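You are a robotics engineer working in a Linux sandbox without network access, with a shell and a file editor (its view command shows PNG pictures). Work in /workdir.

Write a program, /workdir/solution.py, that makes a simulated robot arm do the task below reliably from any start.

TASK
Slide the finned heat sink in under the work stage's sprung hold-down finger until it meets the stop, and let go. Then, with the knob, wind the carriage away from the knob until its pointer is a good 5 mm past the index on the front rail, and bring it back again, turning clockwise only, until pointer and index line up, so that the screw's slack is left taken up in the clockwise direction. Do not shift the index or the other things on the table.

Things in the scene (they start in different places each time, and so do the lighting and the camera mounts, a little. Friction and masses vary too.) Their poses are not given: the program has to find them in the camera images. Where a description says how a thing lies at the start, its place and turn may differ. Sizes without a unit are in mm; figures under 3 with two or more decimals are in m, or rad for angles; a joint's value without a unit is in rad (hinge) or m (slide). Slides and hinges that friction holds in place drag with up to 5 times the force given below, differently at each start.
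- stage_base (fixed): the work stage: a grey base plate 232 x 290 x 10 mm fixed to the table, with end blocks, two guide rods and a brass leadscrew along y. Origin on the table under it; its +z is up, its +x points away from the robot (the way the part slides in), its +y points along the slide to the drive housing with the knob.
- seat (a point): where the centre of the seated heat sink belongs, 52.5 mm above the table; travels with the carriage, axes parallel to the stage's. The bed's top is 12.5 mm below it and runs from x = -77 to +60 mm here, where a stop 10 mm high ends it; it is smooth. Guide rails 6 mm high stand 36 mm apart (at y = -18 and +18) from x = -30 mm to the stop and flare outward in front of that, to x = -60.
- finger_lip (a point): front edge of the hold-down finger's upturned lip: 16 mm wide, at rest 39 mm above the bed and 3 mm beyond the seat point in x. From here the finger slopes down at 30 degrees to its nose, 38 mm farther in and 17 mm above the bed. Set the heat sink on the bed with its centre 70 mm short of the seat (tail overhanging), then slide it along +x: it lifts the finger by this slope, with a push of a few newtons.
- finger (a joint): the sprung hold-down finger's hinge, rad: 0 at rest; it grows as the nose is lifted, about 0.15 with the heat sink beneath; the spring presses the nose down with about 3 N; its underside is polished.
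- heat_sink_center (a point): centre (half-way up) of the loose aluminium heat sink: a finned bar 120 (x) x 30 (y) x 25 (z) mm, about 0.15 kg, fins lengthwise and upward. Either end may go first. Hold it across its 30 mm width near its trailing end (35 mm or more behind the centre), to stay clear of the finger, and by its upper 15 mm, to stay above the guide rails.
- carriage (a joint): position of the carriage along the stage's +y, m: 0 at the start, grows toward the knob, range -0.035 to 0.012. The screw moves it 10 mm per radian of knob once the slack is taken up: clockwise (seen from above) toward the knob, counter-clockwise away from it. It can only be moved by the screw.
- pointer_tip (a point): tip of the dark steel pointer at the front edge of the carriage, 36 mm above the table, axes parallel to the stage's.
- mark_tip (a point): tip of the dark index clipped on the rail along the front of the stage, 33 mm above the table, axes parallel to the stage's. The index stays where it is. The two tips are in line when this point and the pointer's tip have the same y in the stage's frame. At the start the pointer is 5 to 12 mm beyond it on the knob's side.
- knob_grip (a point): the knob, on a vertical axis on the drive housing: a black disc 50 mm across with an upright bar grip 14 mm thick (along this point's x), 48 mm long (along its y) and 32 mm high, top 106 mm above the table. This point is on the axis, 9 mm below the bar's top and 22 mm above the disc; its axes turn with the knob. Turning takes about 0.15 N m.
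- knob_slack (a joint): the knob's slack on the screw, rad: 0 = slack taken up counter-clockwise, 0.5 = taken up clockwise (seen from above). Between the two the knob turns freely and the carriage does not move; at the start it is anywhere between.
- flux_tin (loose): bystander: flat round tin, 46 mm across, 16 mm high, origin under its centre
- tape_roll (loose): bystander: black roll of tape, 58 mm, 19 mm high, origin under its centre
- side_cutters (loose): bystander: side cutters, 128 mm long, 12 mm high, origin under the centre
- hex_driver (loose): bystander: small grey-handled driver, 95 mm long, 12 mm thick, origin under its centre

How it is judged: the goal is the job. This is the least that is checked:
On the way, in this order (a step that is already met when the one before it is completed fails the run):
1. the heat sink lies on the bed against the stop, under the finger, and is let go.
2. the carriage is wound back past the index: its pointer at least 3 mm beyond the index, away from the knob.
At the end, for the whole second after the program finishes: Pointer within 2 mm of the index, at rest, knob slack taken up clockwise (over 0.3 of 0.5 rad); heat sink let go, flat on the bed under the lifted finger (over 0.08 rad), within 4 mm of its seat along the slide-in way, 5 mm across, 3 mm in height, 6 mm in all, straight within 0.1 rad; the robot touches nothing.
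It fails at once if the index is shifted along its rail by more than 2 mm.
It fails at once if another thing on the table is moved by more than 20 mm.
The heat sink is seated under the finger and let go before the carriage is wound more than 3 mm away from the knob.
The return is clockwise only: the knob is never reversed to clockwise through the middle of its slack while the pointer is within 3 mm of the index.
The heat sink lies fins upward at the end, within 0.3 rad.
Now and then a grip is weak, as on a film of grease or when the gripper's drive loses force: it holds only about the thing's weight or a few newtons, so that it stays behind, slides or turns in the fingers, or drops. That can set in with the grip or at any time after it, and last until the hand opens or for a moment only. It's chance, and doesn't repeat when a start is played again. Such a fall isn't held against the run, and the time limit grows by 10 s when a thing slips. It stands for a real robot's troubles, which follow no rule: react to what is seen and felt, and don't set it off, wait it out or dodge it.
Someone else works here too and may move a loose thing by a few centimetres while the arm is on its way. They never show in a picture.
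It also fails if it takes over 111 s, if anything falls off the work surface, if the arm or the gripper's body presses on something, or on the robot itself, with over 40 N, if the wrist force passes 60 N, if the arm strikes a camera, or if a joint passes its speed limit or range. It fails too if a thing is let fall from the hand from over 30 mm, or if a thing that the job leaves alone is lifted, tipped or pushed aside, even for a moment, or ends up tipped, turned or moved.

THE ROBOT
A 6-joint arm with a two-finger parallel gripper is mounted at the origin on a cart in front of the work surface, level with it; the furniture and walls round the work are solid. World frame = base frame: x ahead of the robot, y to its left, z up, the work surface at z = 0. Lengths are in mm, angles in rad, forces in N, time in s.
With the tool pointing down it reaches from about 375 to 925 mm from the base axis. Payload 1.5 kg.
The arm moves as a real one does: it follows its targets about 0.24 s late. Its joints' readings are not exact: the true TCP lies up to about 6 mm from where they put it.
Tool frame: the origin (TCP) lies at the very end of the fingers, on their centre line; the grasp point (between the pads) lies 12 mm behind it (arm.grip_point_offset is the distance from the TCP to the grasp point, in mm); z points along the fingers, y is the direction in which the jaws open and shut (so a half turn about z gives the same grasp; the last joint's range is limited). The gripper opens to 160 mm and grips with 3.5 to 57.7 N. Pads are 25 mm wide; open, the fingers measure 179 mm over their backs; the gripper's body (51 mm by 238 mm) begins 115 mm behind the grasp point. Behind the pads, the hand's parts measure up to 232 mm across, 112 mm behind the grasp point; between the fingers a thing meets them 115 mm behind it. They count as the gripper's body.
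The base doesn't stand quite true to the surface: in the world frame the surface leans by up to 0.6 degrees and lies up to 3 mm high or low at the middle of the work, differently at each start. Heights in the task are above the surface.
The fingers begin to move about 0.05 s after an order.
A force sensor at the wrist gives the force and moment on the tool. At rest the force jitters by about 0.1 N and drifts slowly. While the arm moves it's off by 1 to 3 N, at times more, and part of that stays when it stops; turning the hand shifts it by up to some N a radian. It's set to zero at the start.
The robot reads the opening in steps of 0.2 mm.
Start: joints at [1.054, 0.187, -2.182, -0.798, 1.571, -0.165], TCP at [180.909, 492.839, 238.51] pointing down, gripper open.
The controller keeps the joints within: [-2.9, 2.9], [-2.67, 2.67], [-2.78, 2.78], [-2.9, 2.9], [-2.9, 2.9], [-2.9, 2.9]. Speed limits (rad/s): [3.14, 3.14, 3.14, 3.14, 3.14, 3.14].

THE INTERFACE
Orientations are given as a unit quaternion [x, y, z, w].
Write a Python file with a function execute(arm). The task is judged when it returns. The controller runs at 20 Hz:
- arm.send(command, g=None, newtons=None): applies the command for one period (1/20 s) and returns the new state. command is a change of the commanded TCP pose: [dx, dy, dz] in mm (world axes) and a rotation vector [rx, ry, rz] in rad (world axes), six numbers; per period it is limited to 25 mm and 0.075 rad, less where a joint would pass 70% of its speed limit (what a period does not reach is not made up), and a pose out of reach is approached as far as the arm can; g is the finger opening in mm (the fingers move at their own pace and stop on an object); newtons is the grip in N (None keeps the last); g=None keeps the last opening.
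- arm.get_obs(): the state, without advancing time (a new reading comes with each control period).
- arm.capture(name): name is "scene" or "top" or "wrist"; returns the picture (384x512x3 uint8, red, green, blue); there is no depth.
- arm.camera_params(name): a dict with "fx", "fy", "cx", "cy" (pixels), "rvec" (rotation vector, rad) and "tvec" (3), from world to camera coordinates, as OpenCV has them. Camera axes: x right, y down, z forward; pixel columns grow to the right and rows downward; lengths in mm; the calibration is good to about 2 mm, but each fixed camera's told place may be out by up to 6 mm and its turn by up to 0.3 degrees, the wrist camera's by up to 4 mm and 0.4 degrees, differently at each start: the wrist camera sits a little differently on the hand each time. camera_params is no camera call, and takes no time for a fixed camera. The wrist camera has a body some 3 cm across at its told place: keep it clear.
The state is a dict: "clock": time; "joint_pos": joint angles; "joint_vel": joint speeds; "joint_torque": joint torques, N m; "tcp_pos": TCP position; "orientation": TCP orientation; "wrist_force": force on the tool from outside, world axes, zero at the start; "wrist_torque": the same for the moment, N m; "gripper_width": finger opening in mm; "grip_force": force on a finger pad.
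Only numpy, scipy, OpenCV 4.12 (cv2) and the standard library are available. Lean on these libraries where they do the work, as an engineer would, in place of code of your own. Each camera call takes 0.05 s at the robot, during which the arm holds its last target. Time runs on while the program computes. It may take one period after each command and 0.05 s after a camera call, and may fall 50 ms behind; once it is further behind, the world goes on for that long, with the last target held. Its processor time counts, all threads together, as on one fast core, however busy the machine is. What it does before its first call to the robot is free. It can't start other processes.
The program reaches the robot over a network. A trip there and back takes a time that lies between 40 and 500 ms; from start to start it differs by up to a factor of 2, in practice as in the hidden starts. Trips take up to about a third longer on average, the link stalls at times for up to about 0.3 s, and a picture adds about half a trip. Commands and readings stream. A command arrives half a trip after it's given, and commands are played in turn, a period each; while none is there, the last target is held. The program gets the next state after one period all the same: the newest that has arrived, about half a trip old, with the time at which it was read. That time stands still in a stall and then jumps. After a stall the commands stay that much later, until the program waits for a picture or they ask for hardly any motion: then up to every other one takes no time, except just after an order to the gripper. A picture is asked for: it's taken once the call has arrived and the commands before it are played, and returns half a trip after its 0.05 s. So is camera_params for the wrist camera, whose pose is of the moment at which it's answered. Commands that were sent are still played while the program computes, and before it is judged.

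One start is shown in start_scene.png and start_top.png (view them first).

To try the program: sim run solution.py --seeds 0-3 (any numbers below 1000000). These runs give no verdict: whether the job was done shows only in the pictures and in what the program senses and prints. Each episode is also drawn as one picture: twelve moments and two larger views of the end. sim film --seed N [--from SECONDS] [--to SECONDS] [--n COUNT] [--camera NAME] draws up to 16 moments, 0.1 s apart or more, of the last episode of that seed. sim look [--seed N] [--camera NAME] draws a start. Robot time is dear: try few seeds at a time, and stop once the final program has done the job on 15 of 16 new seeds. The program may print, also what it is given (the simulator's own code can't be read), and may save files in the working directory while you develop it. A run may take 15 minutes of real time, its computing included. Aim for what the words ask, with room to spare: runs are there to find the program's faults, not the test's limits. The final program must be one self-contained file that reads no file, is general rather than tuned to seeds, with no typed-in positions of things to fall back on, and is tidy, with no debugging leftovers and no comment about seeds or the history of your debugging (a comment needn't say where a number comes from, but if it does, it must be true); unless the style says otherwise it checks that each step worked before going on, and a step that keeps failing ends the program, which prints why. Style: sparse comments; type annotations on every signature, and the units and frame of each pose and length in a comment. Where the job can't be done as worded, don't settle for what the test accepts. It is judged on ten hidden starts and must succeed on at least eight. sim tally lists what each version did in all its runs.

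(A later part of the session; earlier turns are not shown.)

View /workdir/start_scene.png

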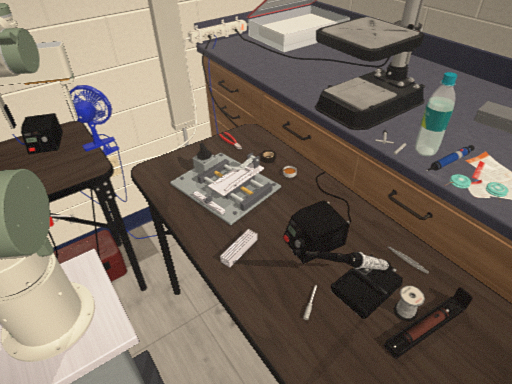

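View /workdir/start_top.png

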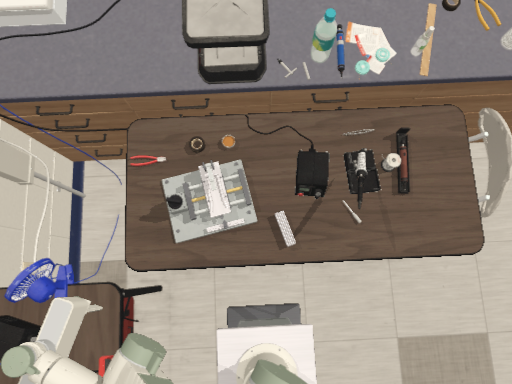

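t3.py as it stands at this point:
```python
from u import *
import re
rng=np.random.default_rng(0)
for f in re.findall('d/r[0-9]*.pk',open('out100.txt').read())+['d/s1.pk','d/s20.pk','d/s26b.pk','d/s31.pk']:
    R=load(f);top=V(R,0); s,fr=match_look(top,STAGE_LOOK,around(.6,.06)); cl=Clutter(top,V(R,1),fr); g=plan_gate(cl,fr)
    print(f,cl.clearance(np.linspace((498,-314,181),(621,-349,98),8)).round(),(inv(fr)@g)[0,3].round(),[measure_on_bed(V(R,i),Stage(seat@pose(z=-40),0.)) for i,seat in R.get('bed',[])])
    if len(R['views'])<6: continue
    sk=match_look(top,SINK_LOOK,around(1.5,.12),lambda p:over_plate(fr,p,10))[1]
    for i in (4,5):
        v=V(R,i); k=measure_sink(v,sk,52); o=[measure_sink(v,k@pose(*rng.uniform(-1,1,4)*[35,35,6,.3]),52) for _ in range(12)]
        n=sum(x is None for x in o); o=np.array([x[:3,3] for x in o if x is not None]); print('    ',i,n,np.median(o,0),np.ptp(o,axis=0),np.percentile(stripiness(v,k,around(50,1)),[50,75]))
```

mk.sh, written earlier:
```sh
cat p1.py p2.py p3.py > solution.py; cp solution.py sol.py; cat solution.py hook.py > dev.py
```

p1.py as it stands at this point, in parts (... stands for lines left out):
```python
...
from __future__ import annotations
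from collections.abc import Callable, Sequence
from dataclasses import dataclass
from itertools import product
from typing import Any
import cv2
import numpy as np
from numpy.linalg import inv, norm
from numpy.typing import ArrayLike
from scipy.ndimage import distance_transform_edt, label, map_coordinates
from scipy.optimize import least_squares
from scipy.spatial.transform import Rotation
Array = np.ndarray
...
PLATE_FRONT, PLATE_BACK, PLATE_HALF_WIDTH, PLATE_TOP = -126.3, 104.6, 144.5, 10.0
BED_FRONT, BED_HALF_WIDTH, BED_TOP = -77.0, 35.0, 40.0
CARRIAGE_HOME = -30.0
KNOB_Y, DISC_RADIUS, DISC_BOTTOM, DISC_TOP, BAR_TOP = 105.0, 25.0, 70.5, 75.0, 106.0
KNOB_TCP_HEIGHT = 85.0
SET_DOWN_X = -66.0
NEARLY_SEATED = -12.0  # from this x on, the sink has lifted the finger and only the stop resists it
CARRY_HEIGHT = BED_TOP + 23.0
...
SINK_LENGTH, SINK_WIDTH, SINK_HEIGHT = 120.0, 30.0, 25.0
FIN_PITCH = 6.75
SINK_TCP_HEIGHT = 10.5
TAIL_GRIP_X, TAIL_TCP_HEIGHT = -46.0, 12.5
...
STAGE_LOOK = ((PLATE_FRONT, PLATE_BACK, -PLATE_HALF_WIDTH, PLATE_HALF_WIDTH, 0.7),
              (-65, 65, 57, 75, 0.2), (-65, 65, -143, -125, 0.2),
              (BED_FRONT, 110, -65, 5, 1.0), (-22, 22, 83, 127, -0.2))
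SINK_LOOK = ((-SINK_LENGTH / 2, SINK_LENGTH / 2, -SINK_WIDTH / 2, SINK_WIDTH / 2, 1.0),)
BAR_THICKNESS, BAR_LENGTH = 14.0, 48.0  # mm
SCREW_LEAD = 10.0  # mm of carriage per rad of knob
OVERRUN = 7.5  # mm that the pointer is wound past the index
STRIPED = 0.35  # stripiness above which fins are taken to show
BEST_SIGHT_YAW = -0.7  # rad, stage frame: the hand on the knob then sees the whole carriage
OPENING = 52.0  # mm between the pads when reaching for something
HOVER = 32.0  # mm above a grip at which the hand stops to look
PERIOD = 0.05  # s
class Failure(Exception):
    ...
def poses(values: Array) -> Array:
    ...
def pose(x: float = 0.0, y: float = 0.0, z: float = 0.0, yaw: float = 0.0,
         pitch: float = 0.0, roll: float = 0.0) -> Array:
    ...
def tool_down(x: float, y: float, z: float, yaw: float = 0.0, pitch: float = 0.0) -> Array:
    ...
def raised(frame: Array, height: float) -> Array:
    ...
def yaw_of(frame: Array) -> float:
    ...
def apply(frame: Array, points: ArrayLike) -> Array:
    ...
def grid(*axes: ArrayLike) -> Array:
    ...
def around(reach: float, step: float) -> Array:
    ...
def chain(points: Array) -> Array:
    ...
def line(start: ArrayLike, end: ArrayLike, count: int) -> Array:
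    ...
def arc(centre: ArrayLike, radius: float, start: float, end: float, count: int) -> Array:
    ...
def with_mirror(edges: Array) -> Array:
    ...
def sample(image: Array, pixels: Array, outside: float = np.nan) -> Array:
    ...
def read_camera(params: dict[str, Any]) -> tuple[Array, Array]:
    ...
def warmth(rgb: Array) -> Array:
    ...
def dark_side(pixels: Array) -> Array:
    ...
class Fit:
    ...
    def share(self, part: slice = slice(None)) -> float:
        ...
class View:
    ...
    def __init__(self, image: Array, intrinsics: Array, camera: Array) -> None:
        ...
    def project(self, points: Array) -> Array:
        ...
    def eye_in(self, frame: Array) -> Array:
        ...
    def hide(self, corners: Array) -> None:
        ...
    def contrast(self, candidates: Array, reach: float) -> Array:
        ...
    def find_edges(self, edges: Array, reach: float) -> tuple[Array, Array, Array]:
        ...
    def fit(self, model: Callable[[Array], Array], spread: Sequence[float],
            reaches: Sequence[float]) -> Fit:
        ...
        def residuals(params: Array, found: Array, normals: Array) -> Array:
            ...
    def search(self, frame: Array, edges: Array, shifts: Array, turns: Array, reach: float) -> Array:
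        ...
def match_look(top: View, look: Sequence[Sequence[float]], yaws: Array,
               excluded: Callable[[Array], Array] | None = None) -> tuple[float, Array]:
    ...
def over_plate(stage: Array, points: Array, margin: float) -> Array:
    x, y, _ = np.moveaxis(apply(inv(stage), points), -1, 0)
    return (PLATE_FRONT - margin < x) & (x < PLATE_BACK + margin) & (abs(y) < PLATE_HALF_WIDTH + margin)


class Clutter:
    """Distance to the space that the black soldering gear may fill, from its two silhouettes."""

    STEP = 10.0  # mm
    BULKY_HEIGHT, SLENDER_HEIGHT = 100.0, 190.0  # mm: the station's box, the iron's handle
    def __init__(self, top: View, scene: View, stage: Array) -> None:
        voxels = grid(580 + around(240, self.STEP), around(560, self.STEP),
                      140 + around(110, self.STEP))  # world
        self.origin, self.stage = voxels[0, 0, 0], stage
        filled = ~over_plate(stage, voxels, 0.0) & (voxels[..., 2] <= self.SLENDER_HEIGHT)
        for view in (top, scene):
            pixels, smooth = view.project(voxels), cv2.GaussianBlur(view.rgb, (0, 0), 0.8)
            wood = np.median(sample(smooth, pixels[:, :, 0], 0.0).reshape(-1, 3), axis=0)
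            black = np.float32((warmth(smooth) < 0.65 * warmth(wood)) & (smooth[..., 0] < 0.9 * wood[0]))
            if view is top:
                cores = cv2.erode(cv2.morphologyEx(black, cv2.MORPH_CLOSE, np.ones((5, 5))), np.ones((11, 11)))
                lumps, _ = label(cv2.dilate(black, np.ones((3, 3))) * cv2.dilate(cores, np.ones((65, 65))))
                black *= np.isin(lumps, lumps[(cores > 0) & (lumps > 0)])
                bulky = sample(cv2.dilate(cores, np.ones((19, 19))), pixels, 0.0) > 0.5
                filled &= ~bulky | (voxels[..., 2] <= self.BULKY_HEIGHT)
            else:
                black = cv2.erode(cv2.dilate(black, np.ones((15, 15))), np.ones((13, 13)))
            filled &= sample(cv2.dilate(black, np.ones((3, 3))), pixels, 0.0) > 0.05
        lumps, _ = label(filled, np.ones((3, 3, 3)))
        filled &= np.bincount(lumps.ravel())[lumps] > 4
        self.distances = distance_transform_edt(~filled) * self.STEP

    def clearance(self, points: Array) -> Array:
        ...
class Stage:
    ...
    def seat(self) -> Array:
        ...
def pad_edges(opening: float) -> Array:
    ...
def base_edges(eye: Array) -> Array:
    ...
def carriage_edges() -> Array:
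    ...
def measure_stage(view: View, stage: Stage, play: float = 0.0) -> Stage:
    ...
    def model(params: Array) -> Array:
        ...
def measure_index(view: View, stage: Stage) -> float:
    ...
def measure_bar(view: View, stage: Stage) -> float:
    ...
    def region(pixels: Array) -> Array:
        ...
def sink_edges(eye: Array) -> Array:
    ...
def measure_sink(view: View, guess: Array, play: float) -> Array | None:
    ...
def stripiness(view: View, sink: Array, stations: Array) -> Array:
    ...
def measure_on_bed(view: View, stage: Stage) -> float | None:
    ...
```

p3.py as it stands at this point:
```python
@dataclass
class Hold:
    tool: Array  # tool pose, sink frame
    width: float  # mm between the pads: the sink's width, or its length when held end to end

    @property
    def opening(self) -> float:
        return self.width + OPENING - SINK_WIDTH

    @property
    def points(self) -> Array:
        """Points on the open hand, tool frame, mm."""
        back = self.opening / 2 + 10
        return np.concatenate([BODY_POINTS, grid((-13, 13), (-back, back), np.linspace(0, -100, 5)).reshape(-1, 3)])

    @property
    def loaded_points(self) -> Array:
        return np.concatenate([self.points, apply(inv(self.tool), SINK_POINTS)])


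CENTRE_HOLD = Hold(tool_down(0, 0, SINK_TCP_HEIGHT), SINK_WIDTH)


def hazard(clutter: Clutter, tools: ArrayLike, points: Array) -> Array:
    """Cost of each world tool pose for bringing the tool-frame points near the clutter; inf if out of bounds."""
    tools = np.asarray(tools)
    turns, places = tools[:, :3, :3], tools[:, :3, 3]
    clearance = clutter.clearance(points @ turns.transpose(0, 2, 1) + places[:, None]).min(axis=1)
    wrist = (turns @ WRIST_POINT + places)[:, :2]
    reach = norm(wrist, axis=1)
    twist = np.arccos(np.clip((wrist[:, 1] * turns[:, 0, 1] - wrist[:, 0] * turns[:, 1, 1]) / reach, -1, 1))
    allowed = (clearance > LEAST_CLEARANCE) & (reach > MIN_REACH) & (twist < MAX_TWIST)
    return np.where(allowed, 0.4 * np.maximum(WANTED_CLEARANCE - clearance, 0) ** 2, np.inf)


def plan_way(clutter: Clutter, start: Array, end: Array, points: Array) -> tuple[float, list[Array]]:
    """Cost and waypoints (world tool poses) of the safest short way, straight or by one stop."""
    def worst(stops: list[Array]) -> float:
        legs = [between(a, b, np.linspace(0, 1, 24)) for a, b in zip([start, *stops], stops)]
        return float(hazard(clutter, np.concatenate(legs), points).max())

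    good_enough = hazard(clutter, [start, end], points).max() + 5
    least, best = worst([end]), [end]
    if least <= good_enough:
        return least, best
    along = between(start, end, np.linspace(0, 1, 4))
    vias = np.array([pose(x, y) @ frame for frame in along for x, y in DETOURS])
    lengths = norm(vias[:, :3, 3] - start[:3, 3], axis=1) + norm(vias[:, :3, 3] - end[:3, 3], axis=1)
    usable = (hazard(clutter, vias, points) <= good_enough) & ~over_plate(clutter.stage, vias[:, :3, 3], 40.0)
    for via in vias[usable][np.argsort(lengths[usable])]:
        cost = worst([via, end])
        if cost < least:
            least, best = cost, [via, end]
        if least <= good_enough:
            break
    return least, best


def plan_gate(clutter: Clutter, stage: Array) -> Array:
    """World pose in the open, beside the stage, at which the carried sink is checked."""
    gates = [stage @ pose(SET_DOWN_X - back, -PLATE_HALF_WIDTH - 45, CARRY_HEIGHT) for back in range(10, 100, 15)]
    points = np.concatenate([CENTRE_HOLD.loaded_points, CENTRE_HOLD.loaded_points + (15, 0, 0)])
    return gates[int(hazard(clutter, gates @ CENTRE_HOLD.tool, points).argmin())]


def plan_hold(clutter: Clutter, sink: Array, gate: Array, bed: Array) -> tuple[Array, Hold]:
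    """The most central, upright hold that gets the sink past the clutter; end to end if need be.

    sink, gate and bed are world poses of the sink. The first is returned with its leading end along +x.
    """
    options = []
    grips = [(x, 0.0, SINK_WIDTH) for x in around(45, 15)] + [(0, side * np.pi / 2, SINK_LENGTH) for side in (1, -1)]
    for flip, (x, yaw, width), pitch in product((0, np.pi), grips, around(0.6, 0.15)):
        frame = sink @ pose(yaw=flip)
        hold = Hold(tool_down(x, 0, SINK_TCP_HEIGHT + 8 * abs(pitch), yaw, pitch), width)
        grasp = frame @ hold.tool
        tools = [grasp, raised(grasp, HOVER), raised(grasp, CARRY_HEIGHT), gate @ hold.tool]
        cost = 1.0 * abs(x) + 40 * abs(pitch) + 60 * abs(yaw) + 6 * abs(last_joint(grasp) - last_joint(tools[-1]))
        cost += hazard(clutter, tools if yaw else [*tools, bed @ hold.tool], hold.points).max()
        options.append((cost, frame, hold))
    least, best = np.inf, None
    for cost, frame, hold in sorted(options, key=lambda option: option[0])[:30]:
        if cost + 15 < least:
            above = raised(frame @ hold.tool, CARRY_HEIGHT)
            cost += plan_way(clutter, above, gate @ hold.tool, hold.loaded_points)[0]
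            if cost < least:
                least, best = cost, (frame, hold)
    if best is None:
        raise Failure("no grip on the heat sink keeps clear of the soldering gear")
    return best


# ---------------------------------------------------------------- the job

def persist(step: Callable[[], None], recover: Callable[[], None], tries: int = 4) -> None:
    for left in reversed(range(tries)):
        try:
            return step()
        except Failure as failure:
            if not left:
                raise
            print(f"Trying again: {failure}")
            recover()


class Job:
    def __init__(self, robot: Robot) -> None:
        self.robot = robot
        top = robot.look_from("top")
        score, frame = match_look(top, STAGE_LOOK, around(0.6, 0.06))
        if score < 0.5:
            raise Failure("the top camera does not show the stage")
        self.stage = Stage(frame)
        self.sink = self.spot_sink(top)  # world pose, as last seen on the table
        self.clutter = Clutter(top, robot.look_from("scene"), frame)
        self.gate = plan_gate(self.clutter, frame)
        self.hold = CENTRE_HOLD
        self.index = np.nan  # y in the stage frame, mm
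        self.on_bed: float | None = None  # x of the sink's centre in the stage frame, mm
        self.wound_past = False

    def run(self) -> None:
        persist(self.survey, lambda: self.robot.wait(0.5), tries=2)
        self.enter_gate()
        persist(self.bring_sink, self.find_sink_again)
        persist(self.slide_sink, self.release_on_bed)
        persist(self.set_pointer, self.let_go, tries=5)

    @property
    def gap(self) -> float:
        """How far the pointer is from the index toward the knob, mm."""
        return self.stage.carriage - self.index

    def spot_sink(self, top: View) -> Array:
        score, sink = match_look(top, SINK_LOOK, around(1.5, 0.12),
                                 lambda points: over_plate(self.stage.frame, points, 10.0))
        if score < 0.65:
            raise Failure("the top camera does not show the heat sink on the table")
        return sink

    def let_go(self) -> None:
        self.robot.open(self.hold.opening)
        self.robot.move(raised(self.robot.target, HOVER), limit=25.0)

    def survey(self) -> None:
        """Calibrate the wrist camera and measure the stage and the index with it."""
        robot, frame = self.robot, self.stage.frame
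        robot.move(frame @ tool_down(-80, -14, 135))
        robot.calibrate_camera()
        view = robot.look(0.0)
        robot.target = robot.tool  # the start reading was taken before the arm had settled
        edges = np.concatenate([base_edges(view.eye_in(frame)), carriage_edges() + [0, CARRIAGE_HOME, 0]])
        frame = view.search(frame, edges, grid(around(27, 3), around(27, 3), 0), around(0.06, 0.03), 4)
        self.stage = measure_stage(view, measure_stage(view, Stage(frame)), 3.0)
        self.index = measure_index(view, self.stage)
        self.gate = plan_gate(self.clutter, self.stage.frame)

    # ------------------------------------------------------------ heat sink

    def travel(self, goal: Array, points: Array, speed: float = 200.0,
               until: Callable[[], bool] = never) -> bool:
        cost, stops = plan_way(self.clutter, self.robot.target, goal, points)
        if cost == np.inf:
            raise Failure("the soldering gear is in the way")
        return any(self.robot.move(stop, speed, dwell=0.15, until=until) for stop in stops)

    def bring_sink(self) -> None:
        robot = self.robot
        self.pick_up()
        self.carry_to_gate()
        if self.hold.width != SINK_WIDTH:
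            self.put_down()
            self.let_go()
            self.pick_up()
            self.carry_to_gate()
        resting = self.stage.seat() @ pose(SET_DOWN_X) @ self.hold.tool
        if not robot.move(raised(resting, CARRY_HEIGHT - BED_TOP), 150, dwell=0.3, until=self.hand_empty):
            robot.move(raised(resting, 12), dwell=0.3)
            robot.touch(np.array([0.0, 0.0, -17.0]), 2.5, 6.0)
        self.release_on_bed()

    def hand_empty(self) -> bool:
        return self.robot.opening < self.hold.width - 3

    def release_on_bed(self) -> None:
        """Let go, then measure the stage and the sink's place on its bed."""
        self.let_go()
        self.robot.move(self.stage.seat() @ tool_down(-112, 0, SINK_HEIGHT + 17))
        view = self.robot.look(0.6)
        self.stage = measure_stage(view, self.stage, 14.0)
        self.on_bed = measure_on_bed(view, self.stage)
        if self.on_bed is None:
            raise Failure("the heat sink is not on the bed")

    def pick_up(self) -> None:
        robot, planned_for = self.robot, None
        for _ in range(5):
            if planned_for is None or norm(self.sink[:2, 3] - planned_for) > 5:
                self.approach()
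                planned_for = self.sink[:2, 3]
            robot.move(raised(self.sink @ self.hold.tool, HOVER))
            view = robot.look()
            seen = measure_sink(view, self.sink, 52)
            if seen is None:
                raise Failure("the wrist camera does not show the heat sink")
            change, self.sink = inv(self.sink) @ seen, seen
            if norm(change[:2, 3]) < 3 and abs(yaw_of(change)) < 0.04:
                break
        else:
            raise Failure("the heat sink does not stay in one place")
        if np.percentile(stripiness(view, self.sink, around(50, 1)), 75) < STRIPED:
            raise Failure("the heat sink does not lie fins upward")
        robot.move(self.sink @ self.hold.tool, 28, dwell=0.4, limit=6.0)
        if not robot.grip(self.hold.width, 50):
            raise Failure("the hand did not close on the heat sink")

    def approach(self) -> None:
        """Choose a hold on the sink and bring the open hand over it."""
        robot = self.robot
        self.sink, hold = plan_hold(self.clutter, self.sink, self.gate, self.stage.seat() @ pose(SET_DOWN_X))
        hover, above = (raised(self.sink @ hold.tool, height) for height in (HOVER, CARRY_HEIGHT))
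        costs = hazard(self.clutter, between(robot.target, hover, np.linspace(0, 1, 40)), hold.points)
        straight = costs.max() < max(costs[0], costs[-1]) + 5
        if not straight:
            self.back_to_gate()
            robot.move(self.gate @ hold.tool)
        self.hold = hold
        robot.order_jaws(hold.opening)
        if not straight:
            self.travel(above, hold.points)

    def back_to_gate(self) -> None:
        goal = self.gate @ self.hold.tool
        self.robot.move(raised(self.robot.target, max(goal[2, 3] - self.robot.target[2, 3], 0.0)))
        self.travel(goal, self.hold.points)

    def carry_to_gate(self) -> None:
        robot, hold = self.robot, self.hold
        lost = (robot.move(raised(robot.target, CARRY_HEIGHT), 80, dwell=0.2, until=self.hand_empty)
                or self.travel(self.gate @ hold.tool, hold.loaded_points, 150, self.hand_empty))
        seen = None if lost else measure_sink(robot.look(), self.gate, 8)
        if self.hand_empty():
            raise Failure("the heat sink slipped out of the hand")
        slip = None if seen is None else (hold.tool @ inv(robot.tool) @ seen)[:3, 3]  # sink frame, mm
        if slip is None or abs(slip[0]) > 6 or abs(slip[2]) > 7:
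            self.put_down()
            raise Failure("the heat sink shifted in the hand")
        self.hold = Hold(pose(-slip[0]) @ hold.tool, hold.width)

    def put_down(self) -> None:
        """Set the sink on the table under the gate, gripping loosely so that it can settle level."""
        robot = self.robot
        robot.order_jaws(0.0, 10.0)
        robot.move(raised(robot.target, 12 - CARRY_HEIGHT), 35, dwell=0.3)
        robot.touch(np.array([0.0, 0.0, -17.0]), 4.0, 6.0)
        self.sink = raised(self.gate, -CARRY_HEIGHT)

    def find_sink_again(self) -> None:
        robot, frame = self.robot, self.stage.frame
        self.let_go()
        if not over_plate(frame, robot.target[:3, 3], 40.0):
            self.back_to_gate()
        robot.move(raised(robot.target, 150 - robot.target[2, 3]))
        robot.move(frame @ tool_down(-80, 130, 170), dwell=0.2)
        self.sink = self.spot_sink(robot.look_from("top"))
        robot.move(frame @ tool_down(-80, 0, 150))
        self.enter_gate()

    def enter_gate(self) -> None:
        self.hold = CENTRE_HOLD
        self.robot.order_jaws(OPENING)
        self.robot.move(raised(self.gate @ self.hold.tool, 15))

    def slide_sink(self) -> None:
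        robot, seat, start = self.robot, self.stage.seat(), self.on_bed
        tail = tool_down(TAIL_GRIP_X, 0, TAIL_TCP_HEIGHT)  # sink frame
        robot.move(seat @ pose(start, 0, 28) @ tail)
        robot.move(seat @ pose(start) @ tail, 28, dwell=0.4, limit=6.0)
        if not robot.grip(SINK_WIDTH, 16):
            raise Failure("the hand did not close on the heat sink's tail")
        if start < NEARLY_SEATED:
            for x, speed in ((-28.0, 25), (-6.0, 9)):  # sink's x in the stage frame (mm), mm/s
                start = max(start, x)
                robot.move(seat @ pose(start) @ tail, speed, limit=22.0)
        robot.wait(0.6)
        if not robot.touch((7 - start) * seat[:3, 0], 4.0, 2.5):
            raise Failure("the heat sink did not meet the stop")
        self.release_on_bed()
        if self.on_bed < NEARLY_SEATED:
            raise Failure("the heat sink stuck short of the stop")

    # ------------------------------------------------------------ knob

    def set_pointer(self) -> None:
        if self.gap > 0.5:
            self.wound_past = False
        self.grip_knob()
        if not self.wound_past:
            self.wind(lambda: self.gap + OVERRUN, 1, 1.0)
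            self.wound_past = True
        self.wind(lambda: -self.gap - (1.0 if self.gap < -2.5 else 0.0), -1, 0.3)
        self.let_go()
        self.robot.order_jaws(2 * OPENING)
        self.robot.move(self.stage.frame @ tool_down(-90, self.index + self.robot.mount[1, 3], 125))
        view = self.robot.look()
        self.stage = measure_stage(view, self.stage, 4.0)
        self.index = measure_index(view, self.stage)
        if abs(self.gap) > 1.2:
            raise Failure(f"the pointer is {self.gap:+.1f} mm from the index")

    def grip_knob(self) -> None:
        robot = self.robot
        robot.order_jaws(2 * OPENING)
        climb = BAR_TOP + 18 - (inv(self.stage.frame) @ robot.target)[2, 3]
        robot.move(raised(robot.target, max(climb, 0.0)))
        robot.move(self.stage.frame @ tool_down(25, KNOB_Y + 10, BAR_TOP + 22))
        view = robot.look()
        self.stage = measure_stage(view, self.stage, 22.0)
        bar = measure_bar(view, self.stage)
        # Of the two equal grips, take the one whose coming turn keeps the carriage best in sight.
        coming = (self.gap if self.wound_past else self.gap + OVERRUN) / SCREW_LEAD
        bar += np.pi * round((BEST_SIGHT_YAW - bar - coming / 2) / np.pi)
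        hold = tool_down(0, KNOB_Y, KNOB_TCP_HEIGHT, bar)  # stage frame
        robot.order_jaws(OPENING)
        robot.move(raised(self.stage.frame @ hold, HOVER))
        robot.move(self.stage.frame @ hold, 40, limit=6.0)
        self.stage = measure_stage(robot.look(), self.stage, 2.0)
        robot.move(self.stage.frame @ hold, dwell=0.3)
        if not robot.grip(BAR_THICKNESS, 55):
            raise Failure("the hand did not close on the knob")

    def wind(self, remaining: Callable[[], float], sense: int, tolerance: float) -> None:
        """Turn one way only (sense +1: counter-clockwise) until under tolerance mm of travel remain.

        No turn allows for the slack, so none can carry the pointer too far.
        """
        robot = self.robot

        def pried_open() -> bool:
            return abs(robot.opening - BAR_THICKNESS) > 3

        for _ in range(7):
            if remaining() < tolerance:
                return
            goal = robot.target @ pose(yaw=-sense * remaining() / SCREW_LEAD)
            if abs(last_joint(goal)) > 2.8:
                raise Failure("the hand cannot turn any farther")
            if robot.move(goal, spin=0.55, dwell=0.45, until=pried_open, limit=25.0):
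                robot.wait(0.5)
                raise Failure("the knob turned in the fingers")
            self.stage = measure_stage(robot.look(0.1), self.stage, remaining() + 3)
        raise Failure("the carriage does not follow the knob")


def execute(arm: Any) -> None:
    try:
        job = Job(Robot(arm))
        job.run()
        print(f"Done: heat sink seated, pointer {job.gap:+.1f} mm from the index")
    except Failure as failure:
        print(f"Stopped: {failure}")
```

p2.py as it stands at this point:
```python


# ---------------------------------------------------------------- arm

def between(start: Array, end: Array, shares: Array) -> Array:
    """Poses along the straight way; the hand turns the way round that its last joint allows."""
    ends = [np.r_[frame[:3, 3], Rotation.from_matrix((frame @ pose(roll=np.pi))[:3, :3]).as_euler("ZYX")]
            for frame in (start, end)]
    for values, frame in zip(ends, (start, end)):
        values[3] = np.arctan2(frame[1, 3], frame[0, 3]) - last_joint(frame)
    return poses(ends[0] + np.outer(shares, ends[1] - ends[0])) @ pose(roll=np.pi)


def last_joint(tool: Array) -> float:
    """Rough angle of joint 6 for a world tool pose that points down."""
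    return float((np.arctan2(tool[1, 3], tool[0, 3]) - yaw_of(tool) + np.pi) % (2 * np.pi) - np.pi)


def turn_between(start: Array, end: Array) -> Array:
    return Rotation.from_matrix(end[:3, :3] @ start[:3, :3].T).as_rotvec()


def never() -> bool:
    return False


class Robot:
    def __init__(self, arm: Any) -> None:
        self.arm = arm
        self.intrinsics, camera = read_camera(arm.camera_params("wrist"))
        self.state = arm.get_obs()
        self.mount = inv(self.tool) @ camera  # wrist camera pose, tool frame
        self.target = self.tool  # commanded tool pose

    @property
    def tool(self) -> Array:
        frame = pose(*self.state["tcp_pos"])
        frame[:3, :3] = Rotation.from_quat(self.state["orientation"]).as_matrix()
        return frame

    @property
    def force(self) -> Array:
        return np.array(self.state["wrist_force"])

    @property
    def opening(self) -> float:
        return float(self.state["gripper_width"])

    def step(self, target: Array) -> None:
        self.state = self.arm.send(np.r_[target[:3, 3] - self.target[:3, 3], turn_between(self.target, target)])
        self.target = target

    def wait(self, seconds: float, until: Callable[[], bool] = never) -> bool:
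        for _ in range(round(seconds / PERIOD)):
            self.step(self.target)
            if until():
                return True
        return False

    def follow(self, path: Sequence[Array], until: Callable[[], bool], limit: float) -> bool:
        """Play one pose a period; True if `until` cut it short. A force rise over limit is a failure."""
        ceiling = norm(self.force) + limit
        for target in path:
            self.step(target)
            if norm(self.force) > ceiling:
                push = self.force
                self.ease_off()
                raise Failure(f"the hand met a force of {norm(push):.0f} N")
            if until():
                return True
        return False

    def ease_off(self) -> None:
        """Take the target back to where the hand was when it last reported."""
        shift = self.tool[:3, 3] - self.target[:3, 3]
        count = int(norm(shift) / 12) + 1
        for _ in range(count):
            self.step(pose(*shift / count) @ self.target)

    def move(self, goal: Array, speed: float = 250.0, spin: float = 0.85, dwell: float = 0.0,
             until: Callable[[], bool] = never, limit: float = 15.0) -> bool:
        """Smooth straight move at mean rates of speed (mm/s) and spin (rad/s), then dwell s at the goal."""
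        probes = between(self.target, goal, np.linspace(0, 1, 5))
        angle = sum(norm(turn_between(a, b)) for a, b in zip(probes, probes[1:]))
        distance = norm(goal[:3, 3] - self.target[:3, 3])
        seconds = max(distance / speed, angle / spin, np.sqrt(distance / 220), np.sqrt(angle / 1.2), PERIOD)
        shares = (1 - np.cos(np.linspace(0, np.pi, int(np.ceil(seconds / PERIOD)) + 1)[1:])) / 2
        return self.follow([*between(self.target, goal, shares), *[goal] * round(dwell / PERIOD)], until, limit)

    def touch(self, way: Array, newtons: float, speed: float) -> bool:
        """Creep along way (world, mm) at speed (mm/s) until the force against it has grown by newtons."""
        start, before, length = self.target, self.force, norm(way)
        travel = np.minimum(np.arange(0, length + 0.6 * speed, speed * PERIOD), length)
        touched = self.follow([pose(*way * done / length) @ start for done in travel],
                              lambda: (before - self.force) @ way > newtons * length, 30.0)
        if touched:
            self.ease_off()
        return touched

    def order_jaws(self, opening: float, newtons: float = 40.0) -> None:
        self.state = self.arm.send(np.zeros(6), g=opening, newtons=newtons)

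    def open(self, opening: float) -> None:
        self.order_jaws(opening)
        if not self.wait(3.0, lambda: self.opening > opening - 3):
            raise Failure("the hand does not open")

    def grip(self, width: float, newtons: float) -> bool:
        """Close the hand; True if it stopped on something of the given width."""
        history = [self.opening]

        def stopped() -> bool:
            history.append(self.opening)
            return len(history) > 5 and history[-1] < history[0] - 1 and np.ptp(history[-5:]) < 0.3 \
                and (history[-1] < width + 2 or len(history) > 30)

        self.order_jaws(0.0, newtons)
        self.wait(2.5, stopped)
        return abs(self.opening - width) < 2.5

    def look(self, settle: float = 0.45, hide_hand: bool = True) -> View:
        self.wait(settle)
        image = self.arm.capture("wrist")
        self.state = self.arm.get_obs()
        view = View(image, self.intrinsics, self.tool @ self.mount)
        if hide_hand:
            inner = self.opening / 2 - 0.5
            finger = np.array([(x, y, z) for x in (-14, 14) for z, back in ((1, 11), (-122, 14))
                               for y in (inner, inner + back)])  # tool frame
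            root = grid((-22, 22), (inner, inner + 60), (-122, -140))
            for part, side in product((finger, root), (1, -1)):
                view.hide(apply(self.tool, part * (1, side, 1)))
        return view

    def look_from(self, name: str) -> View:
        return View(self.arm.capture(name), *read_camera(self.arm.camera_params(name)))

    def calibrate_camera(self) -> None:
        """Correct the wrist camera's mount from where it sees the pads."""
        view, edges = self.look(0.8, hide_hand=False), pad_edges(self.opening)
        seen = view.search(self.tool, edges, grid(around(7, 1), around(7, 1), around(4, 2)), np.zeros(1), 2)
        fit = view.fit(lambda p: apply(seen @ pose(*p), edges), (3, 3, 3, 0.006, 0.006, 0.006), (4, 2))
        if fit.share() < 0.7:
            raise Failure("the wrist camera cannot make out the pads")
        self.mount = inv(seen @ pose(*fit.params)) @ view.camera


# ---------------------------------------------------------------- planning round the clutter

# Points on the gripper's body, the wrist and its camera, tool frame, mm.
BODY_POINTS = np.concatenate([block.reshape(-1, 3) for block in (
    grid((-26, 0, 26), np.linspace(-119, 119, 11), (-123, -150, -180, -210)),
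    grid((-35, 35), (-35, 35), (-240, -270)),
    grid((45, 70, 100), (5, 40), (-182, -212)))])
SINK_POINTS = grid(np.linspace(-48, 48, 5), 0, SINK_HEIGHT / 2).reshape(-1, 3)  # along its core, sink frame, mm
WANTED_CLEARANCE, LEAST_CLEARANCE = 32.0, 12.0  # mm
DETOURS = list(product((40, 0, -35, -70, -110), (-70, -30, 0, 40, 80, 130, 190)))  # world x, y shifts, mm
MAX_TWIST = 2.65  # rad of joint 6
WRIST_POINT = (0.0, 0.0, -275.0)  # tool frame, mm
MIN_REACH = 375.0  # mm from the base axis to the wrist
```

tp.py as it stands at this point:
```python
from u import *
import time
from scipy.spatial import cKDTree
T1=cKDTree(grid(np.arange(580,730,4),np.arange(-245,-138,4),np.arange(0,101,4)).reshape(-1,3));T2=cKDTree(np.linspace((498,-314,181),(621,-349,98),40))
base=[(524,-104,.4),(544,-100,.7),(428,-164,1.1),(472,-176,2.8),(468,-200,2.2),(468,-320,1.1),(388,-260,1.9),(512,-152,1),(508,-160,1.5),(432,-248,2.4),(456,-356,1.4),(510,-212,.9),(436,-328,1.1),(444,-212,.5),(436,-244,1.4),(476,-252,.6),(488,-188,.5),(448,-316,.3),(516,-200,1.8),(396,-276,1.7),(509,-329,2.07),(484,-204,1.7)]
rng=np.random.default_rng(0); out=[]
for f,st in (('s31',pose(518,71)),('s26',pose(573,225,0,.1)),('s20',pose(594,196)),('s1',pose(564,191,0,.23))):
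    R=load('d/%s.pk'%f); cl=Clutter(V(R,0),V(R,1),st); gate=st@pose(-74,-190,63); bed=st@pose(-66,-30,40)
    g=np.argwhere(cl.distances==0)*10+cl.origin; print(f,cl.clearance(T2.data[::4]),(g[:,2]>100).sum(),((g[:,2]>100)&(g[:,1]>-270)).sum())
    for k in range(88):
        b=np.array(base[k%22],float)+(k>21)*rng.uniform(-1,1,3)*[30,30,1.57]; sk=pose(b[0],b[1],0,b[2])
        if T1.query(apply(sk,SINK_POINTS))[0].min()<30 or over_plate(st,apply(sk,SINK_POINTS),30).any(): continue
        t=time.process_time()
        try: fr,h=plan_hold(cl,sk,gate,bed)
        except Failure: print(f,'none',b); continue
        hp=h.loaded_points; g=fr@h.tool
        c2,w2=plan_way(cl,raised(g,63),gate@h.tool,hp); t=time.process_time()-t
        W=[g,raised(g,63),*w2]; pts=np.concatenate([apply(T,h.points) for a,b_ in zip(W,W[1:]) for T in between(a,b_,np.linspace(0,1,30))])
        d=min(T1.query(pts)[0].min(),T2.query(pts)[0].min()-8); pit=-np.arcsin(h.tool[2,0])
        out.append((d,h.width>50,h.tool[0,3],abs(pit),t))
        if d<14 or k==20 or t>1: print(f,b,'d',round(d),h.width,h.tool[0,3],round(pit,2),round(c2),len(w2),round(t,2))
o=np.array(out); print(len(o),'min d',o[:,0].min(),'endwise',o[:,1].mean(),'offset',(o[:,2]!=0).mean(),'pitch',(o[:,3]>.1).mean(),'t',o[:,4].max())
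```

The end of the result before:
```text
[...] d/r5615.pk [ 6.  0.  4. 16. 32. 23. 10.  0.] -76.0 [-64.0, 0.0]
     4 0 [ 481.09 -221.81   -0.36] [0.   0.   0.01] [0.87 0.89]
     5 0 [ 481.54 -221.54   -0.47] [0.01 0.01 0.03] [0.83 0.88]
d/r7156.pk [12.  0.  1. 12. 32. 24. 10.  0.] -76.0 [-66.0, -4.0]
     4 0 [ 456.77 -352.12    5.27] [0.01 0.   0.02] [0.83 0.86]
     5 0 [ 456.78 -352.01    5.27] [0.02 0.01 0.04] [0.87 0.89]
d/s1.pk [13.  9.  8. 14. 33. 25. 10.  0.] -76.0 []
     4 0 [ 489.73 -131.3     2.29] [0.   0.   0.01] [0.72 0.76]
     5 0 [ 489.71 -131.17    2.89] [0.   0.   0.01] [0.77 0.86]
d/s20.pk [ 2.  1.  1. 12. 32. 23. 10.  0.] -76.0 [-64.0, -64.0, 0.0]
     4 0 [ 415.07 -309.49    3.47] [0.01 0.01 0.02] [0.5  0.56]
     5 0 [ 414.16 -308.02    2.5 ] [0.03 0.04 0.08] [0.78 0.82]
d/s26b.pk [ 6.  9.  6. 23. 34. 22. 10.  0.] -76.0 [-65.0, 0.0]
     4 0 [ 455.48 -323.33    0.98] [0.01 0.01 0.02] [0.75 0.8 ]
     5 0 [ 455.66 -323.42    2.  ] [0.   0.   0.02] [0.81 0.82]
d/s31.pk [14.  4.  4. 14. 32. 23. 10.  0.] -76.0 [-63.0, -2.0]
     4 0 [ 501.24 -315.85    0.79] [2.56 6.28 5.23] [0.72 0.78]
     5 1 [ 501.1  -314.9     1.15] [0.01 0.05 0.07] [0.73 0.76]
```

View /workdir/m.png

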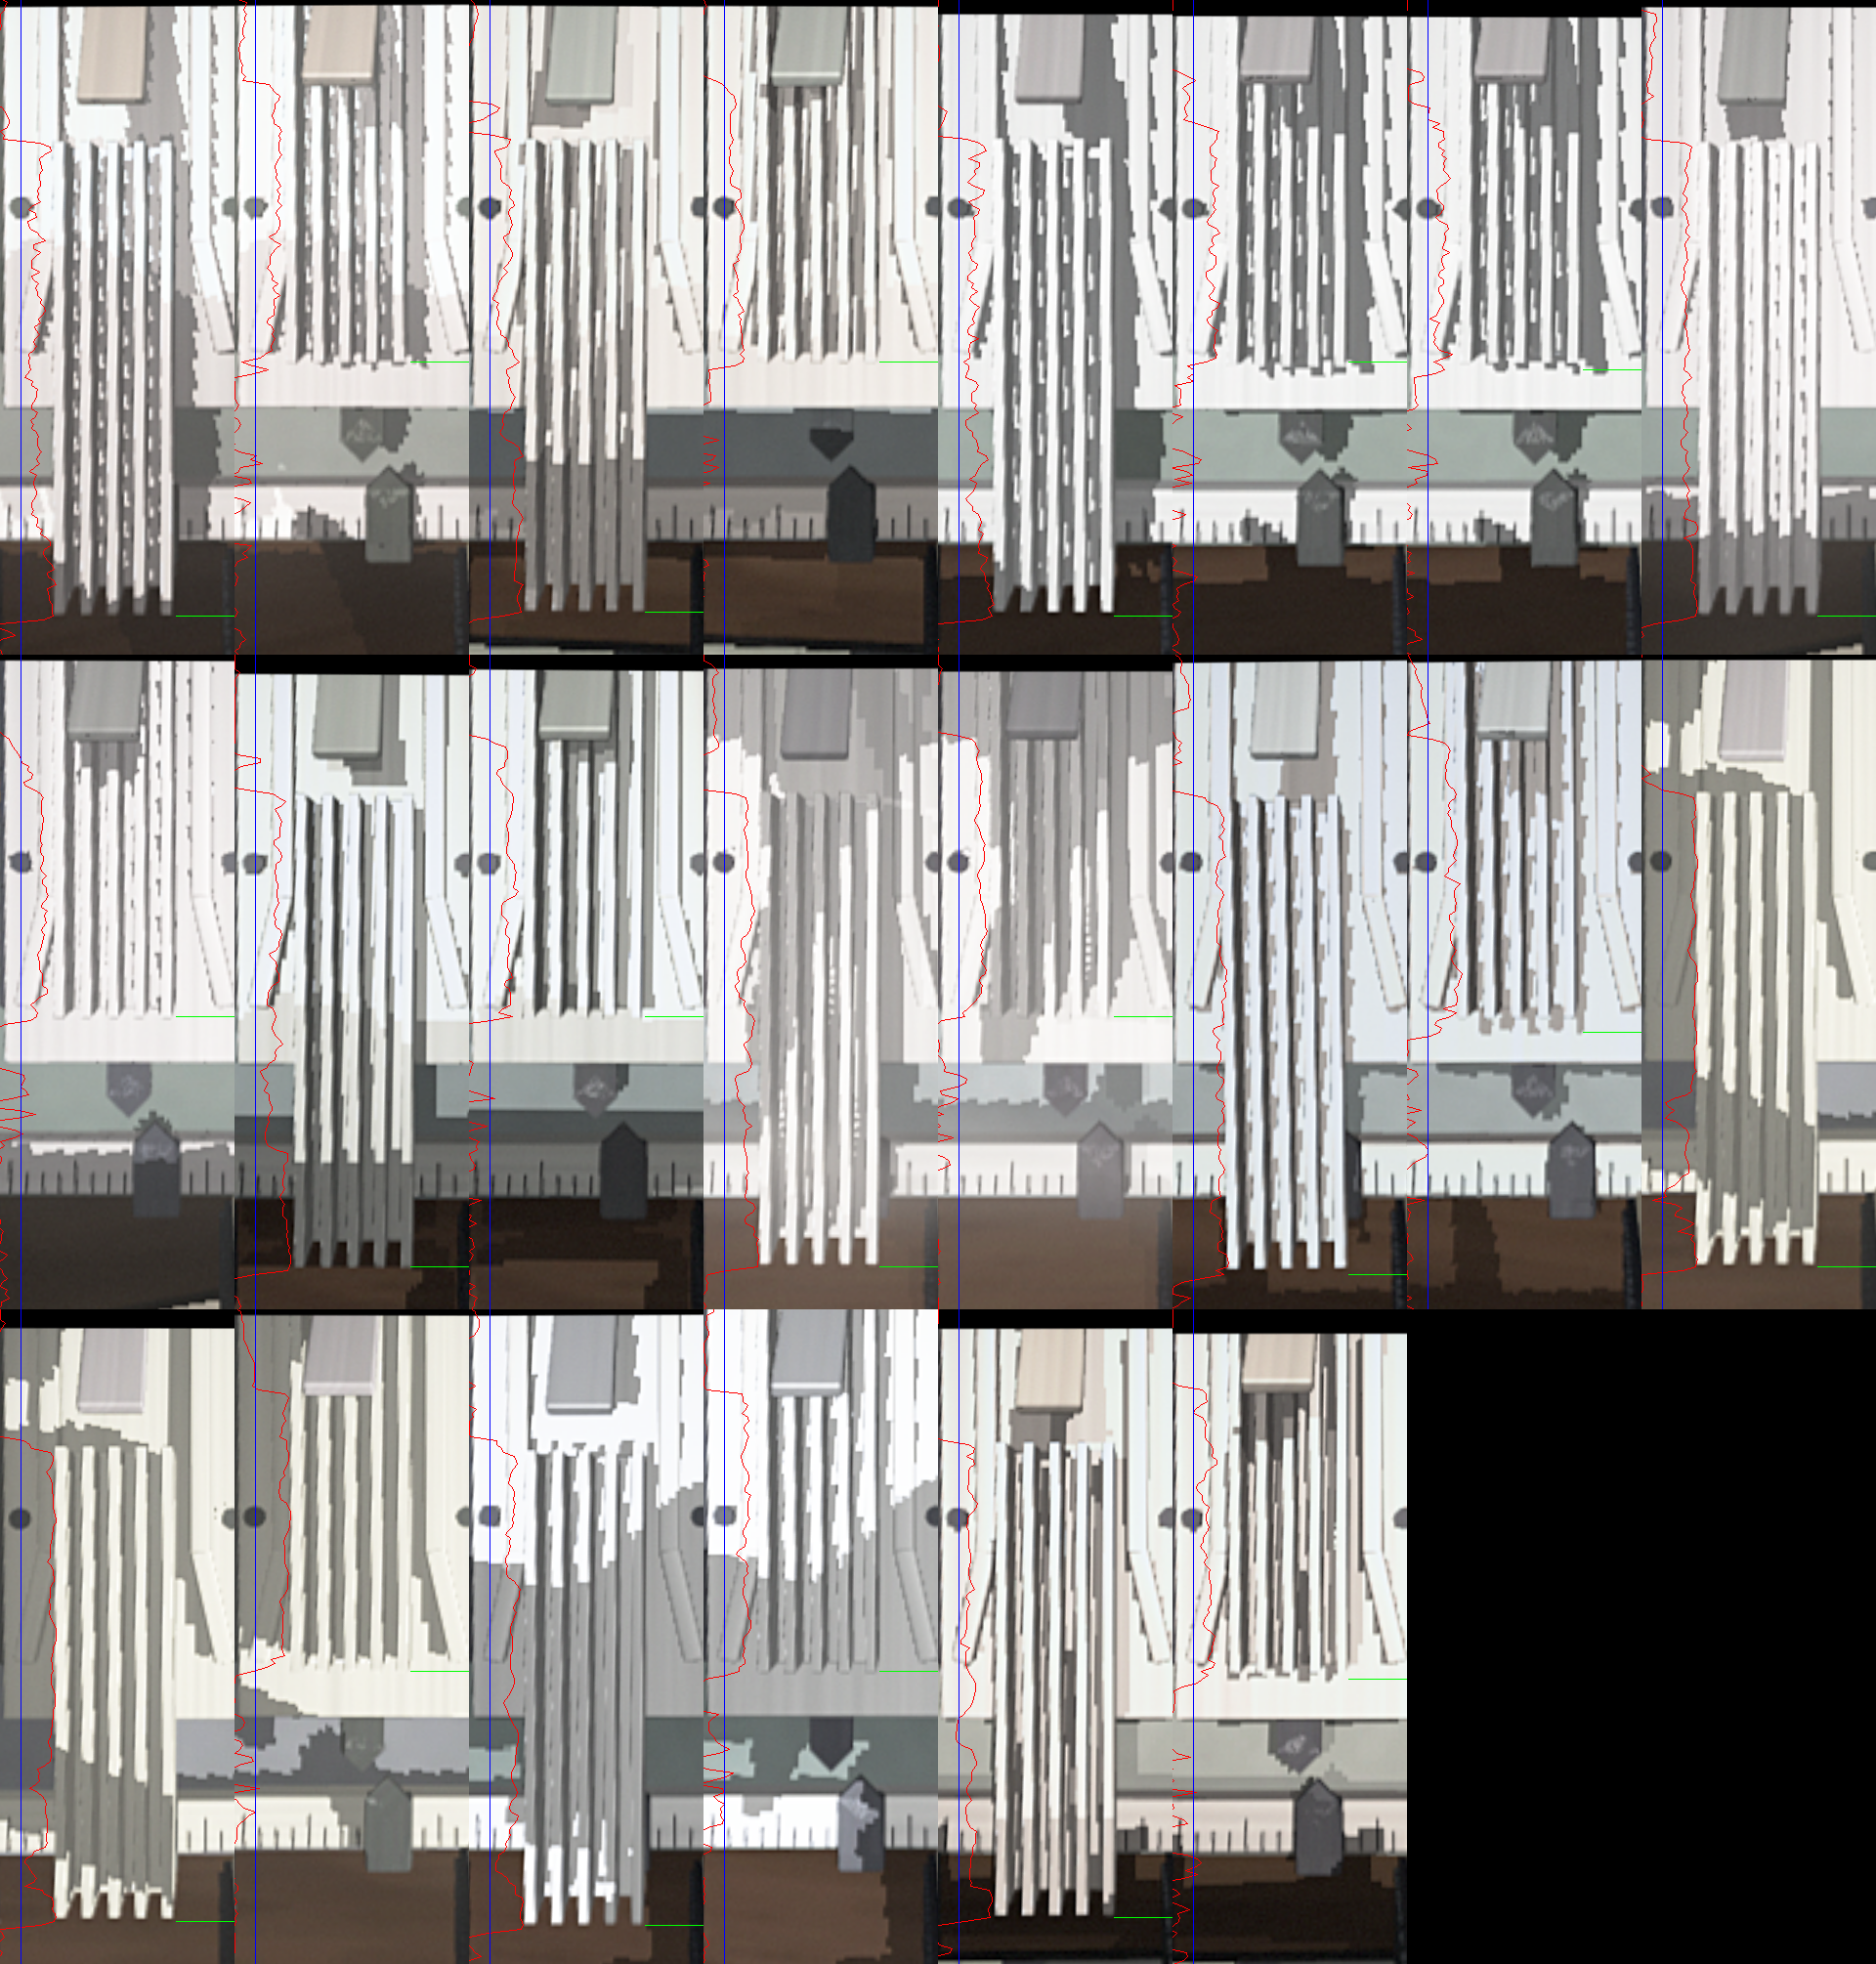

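```bash
cd /workdir; python3 - <<'E'
s=open('p1.py').read()
s=s.replace("""                black = cv2.erode(cv2.dilate(black, np.ones((15, 15))), np.ones((13, 13)))
            filled &= sample(cv2.dilate(black, np.ones((3, 3)))""","""                black = cv2.morphologyEx(black, cv2.MORPH_CLOSE, np.ones((15, 15)))
            filled &= sample(cv2.dilate(black, np.ones((5, 5)))""").replace("np.ones((19, 19))","np.ones((21, 21))").replace("100.0, 190.0","100.0, 200.0")
open('p1.py','w').write(s)
s=open('p3.py').read()
s=s.replace("        if np.percentile(stripiness(view, self.sink, around(50, 1)), 75) < STRIPED:","        if not self.hold.endwise and np.percentile(stripiness(view, self.sink, around(50, 1)), 80) < STRIPED:")
s=s.replace("if self.hold.width != SINK_WIDTH:","if self.hold.endwise:")
s=s.replace("    @property\n    def opening(self) -> float:\n        return self.width +","    @property\n    def endwise(self) -> bool:\n        return self.width == SINK_LENGTH\n\n    @property\n    def opening(self) -> float:\n        return self.width +")
s=s.replace("if norm(change[:2, 3]) < 3 and","if norm(change[:3, 3]) < 3 and")
open('p3.py','w').write(s)
s=open('p2.py').read().replace("32.0, 12.0  # mm","30.0, 10.0  # mm"); open('p2.py','w').write(s)
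s=open('tp.py').read().replace("gate=st@pose(-74,-190,63)","gate=plan_gate(cl,st)").replace("('s20',pose(594,196)),('s1',pose(564,191,0,.23))","('r1890',pose(576,76,0,.18)),('r9924',pose(600,180,0,-.24)),('r5177',pose(612,152))"); open('tp.py','w').write(s)
E
sh mk.sh; OMP_NUM_THREADS=1 python3 t3.py | grep ^d; OMP_NUM_THREADS=1 python3 tp.py | tail -50
```

```text
undefined set() unused {'Any', 'Array', 'Callable', 'annotations', 'execute', 'ArrayLike', 'Sequence'}
d/r9924.pk [22.  4.  4. 24. 39. 25. 10.  0.] -76.0 [-65.0, 0.0]
d/r1278.pk [ 6.  0.  4. 16. 32. 22. 10.  0.] -76.0 [-64.0, 0.0]
d/r8852.pk [ 2.  0.  0. 11. 24. 23. 10.  0.] -76.0 [-65.0, 0.0, -2.0]
d/r1890.pk [15. 11. 10. 14. 31. 23. 10.  0.] -136.0 []
d/r9437.pk [ 6.  0.  6. 24. 36. 23. 10.  0.] -76.0 [-65.0, 0.0]
d/r5177.pk [14.  9.  5. 16. 34. 23. 10.  0.] -76.0 [-64.0, 0.0]
d/r5615.pk [ 2.  0.  4. 24. 38. 23. 10.  0.] -76.0 [-64.0, 0.0]
d/r7156.pk [ 6.  0.  3. 12. 32. 24. 10.  0.] -76.0 [-66.0, -4.0]
d/s1.pk [12.  9.  6. 16. 33. 25. 10.  0.] -76.0 []
d/s20.pk [ 2.  0.  4. 16. 32. 23. 10.  0.] -76.0 [-64.0, -64.0, 0.0]
d/s26b.pk [ 6.  4.  6. 24. 36. 22. 10.  0.] -76.0 [-65.0, 0.0]
d/s31.pk [12.  4.  5. 12. 32. 23. 10.  0.] -76.0 [-63.0, -2.0]
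s31 [11.72  7.12  1.18  5.17  9.75 24.17 32.79 22.43 12.9   4.38] 62 2
s31 [ 456.  -356.     1.4] d 17 30.0 30.0 0.3 35 2 1.95
s31 [ 509.   -329.      2.07] d 29 30.0 45.0 0.3 6 2 0.06
s31 [ 537.92 -175.1     1.72] d 12 30.0 45.0 0.45 65 1 0.08
s31 [ 532.29 -345.45    0.89] d 14 30.0 -45.0 -0.0 38 2 0.52
s31 [ 510.41 -353.66    3.58] d 10 30.0 0.0 0.3 116 2 1.2
s26 [ 5.53  7.12  1.18  8.98 21.38 34.89 31.65 21.48 12.9   4.38] 73 0
s26 [ 468.  -320.     1.1] d 29 30.0 0.0 -0.45 40 2 1.24
s26 [ 456.  -356.     1.4] d 27 30.0 -15.0 -0.3 1 2 1.09
s26 [ 516.  -200.     1.8] d 8 120.0 0.0 0.3 16 2 0.24
s26 [ 509.   -329.      2.07] d 28 30.0 45.0 0.45 6 2 0.13
s26 [ 442.42 -335.22    1.33] d 33 30.0 15.0 -0.45 0 2 1.41
s26 [ 475.31 -350.9     1.33] d 24 30.0 -15.0 -0.3 21 2 1.28
s26 none [ 529.22 -313.54    2.67]
s26 none [ 509.7  -176.41    2.37]
s26 [ 535.19 -335.74    1.02] d 14 30.0 -45.0 -0.3 140 2 0.76
s26 [ 458.74 -349.26    1.75] d 30 120.0 0.0 0.15 0 2 1.46
s26 [ 487.58 -358.18    1.86] d 27 120.0 0.0 -0.3 0 2 1.52
r1890 [14.69 12.8  10.92  8.7  12.68 24.47 31.82 22.17 12.9   4.38] 243 1
r1890 [ 436.  -328.     1.1] d 7 30.0 0.0 -0.0 11 2 0.28
r1890 [ 509.   -329.      2.07] d 22 30.0 -45.0 -0.3 30 2 0.07
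r1890 [ 448.97 -324.75    0.72] d 10 30.0 0.0 -0.0 4 2 0.15
r1890 [ 471.   -376.16    1.99] d 25 30.0 30.0 0.6 101 2 1.63
r1890 [ 394.35 -256.65    0.67] d 13 30.0 0.0 -0.0 3 2 0.07
r1890 [ 530.09 -305.66    0.74] d 7 30.0 -30.0 -0.3 47 2 0.17
r1890 [ 486.47 -322.03    1.35] d 10 30.0 0.0 -0.3 42 2 0.86
r1890 [ 380.37 -289.76    1.31] d 11 30.0 0.0 -0.3 0 2 0.05
r1890 [ 535.44 -337.89    1.85] d 13 120.0 0.0 -0.6 115 2 0.13
r9924 [22.    9.38  0.48  7.27 21.38 35.29 35.31 24.42 13.18  4.38] 57 0
r9924 [ 468.  -200.     2.2] d 7 30.0 0.0 -0.0 0 1 0.03
r9924 [ 468.  -320.     1.1] d 5 30.0 0.0 0.3 0 2 0.2
r9924 [ 456.  -356.     1.4] d 10 30.0 0.0 0.15 2 2 0.22
r9924 [ 436.  -328.     1.1] d 7 30.0 0.0 0.15 4 2 0.17
r9924 [ 444.  -212.     0.5] d 3 30.0 0.0 -0.3 0 1 0.04
r9924 [ 476.  -252.     0.6] d 10 30.0 0.0 0.6 0 2 0.08
r9924 [ 509.   -329.      2.07] d 15 30.0 -30.0 -0.3 25 2 0.08
r9924 [ 484.  -204.     1.7] d 9 30.0 0.0 -0.0 0 1 0.04
r9924 [ 432.96 -246.99    3.62] d 12 30.0 0.0 -0.15 0 1 0.04
r9924 [ 448.01 -335.49    1.42] d 12 30.0 0.0 0.3 2 2 0.21
r9924 [ 485.12 -215.06    0.24] d 11 30.0 0.0 0.45 0 2 0.06
r9924 [ 540.54 -212.23    1.58] d 0 120.0 0.0 -0.6 10 2 0.07
r9924 [ 514.96 -357.3     1.57] d 6 120.0 0.0 -0.45 0 2 0.07
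r9924 [ 454.01 -205.05    2.04] d 13 30.0 0.0 -0.0 0 1 0.04
r9924 [ 415.66 -254.69    0.47] d 9 30.0 0.0 -0.0 1 1 0.03
r9924 [ 469.55 -352.21    0.05] d 4 30.0 0.0 -0.0 4 2 0.08
r9924 [ 509.66 -329.17    1.27] d 10 120.0 0.0 -0.45 0 2 0.47
r5177 [13.8   7.59  8.78  6.13 13.78 27.26 33.98 22.43 12.9   4.38] 106 41
r5177 [ 509.   -329.      2.07] d 25 30.0 45.0 0.3 30 2 0.1
r5177 [ 462.17 -186.33    0.61] d 10 30.0 -30.0 -0.45 3 2 0.14
389 min d -0.03923730545437287 endwise 0.03598971722365039 offset 0.2622107969151671 pitch 0.6143958868894601 t 1.95387293
```

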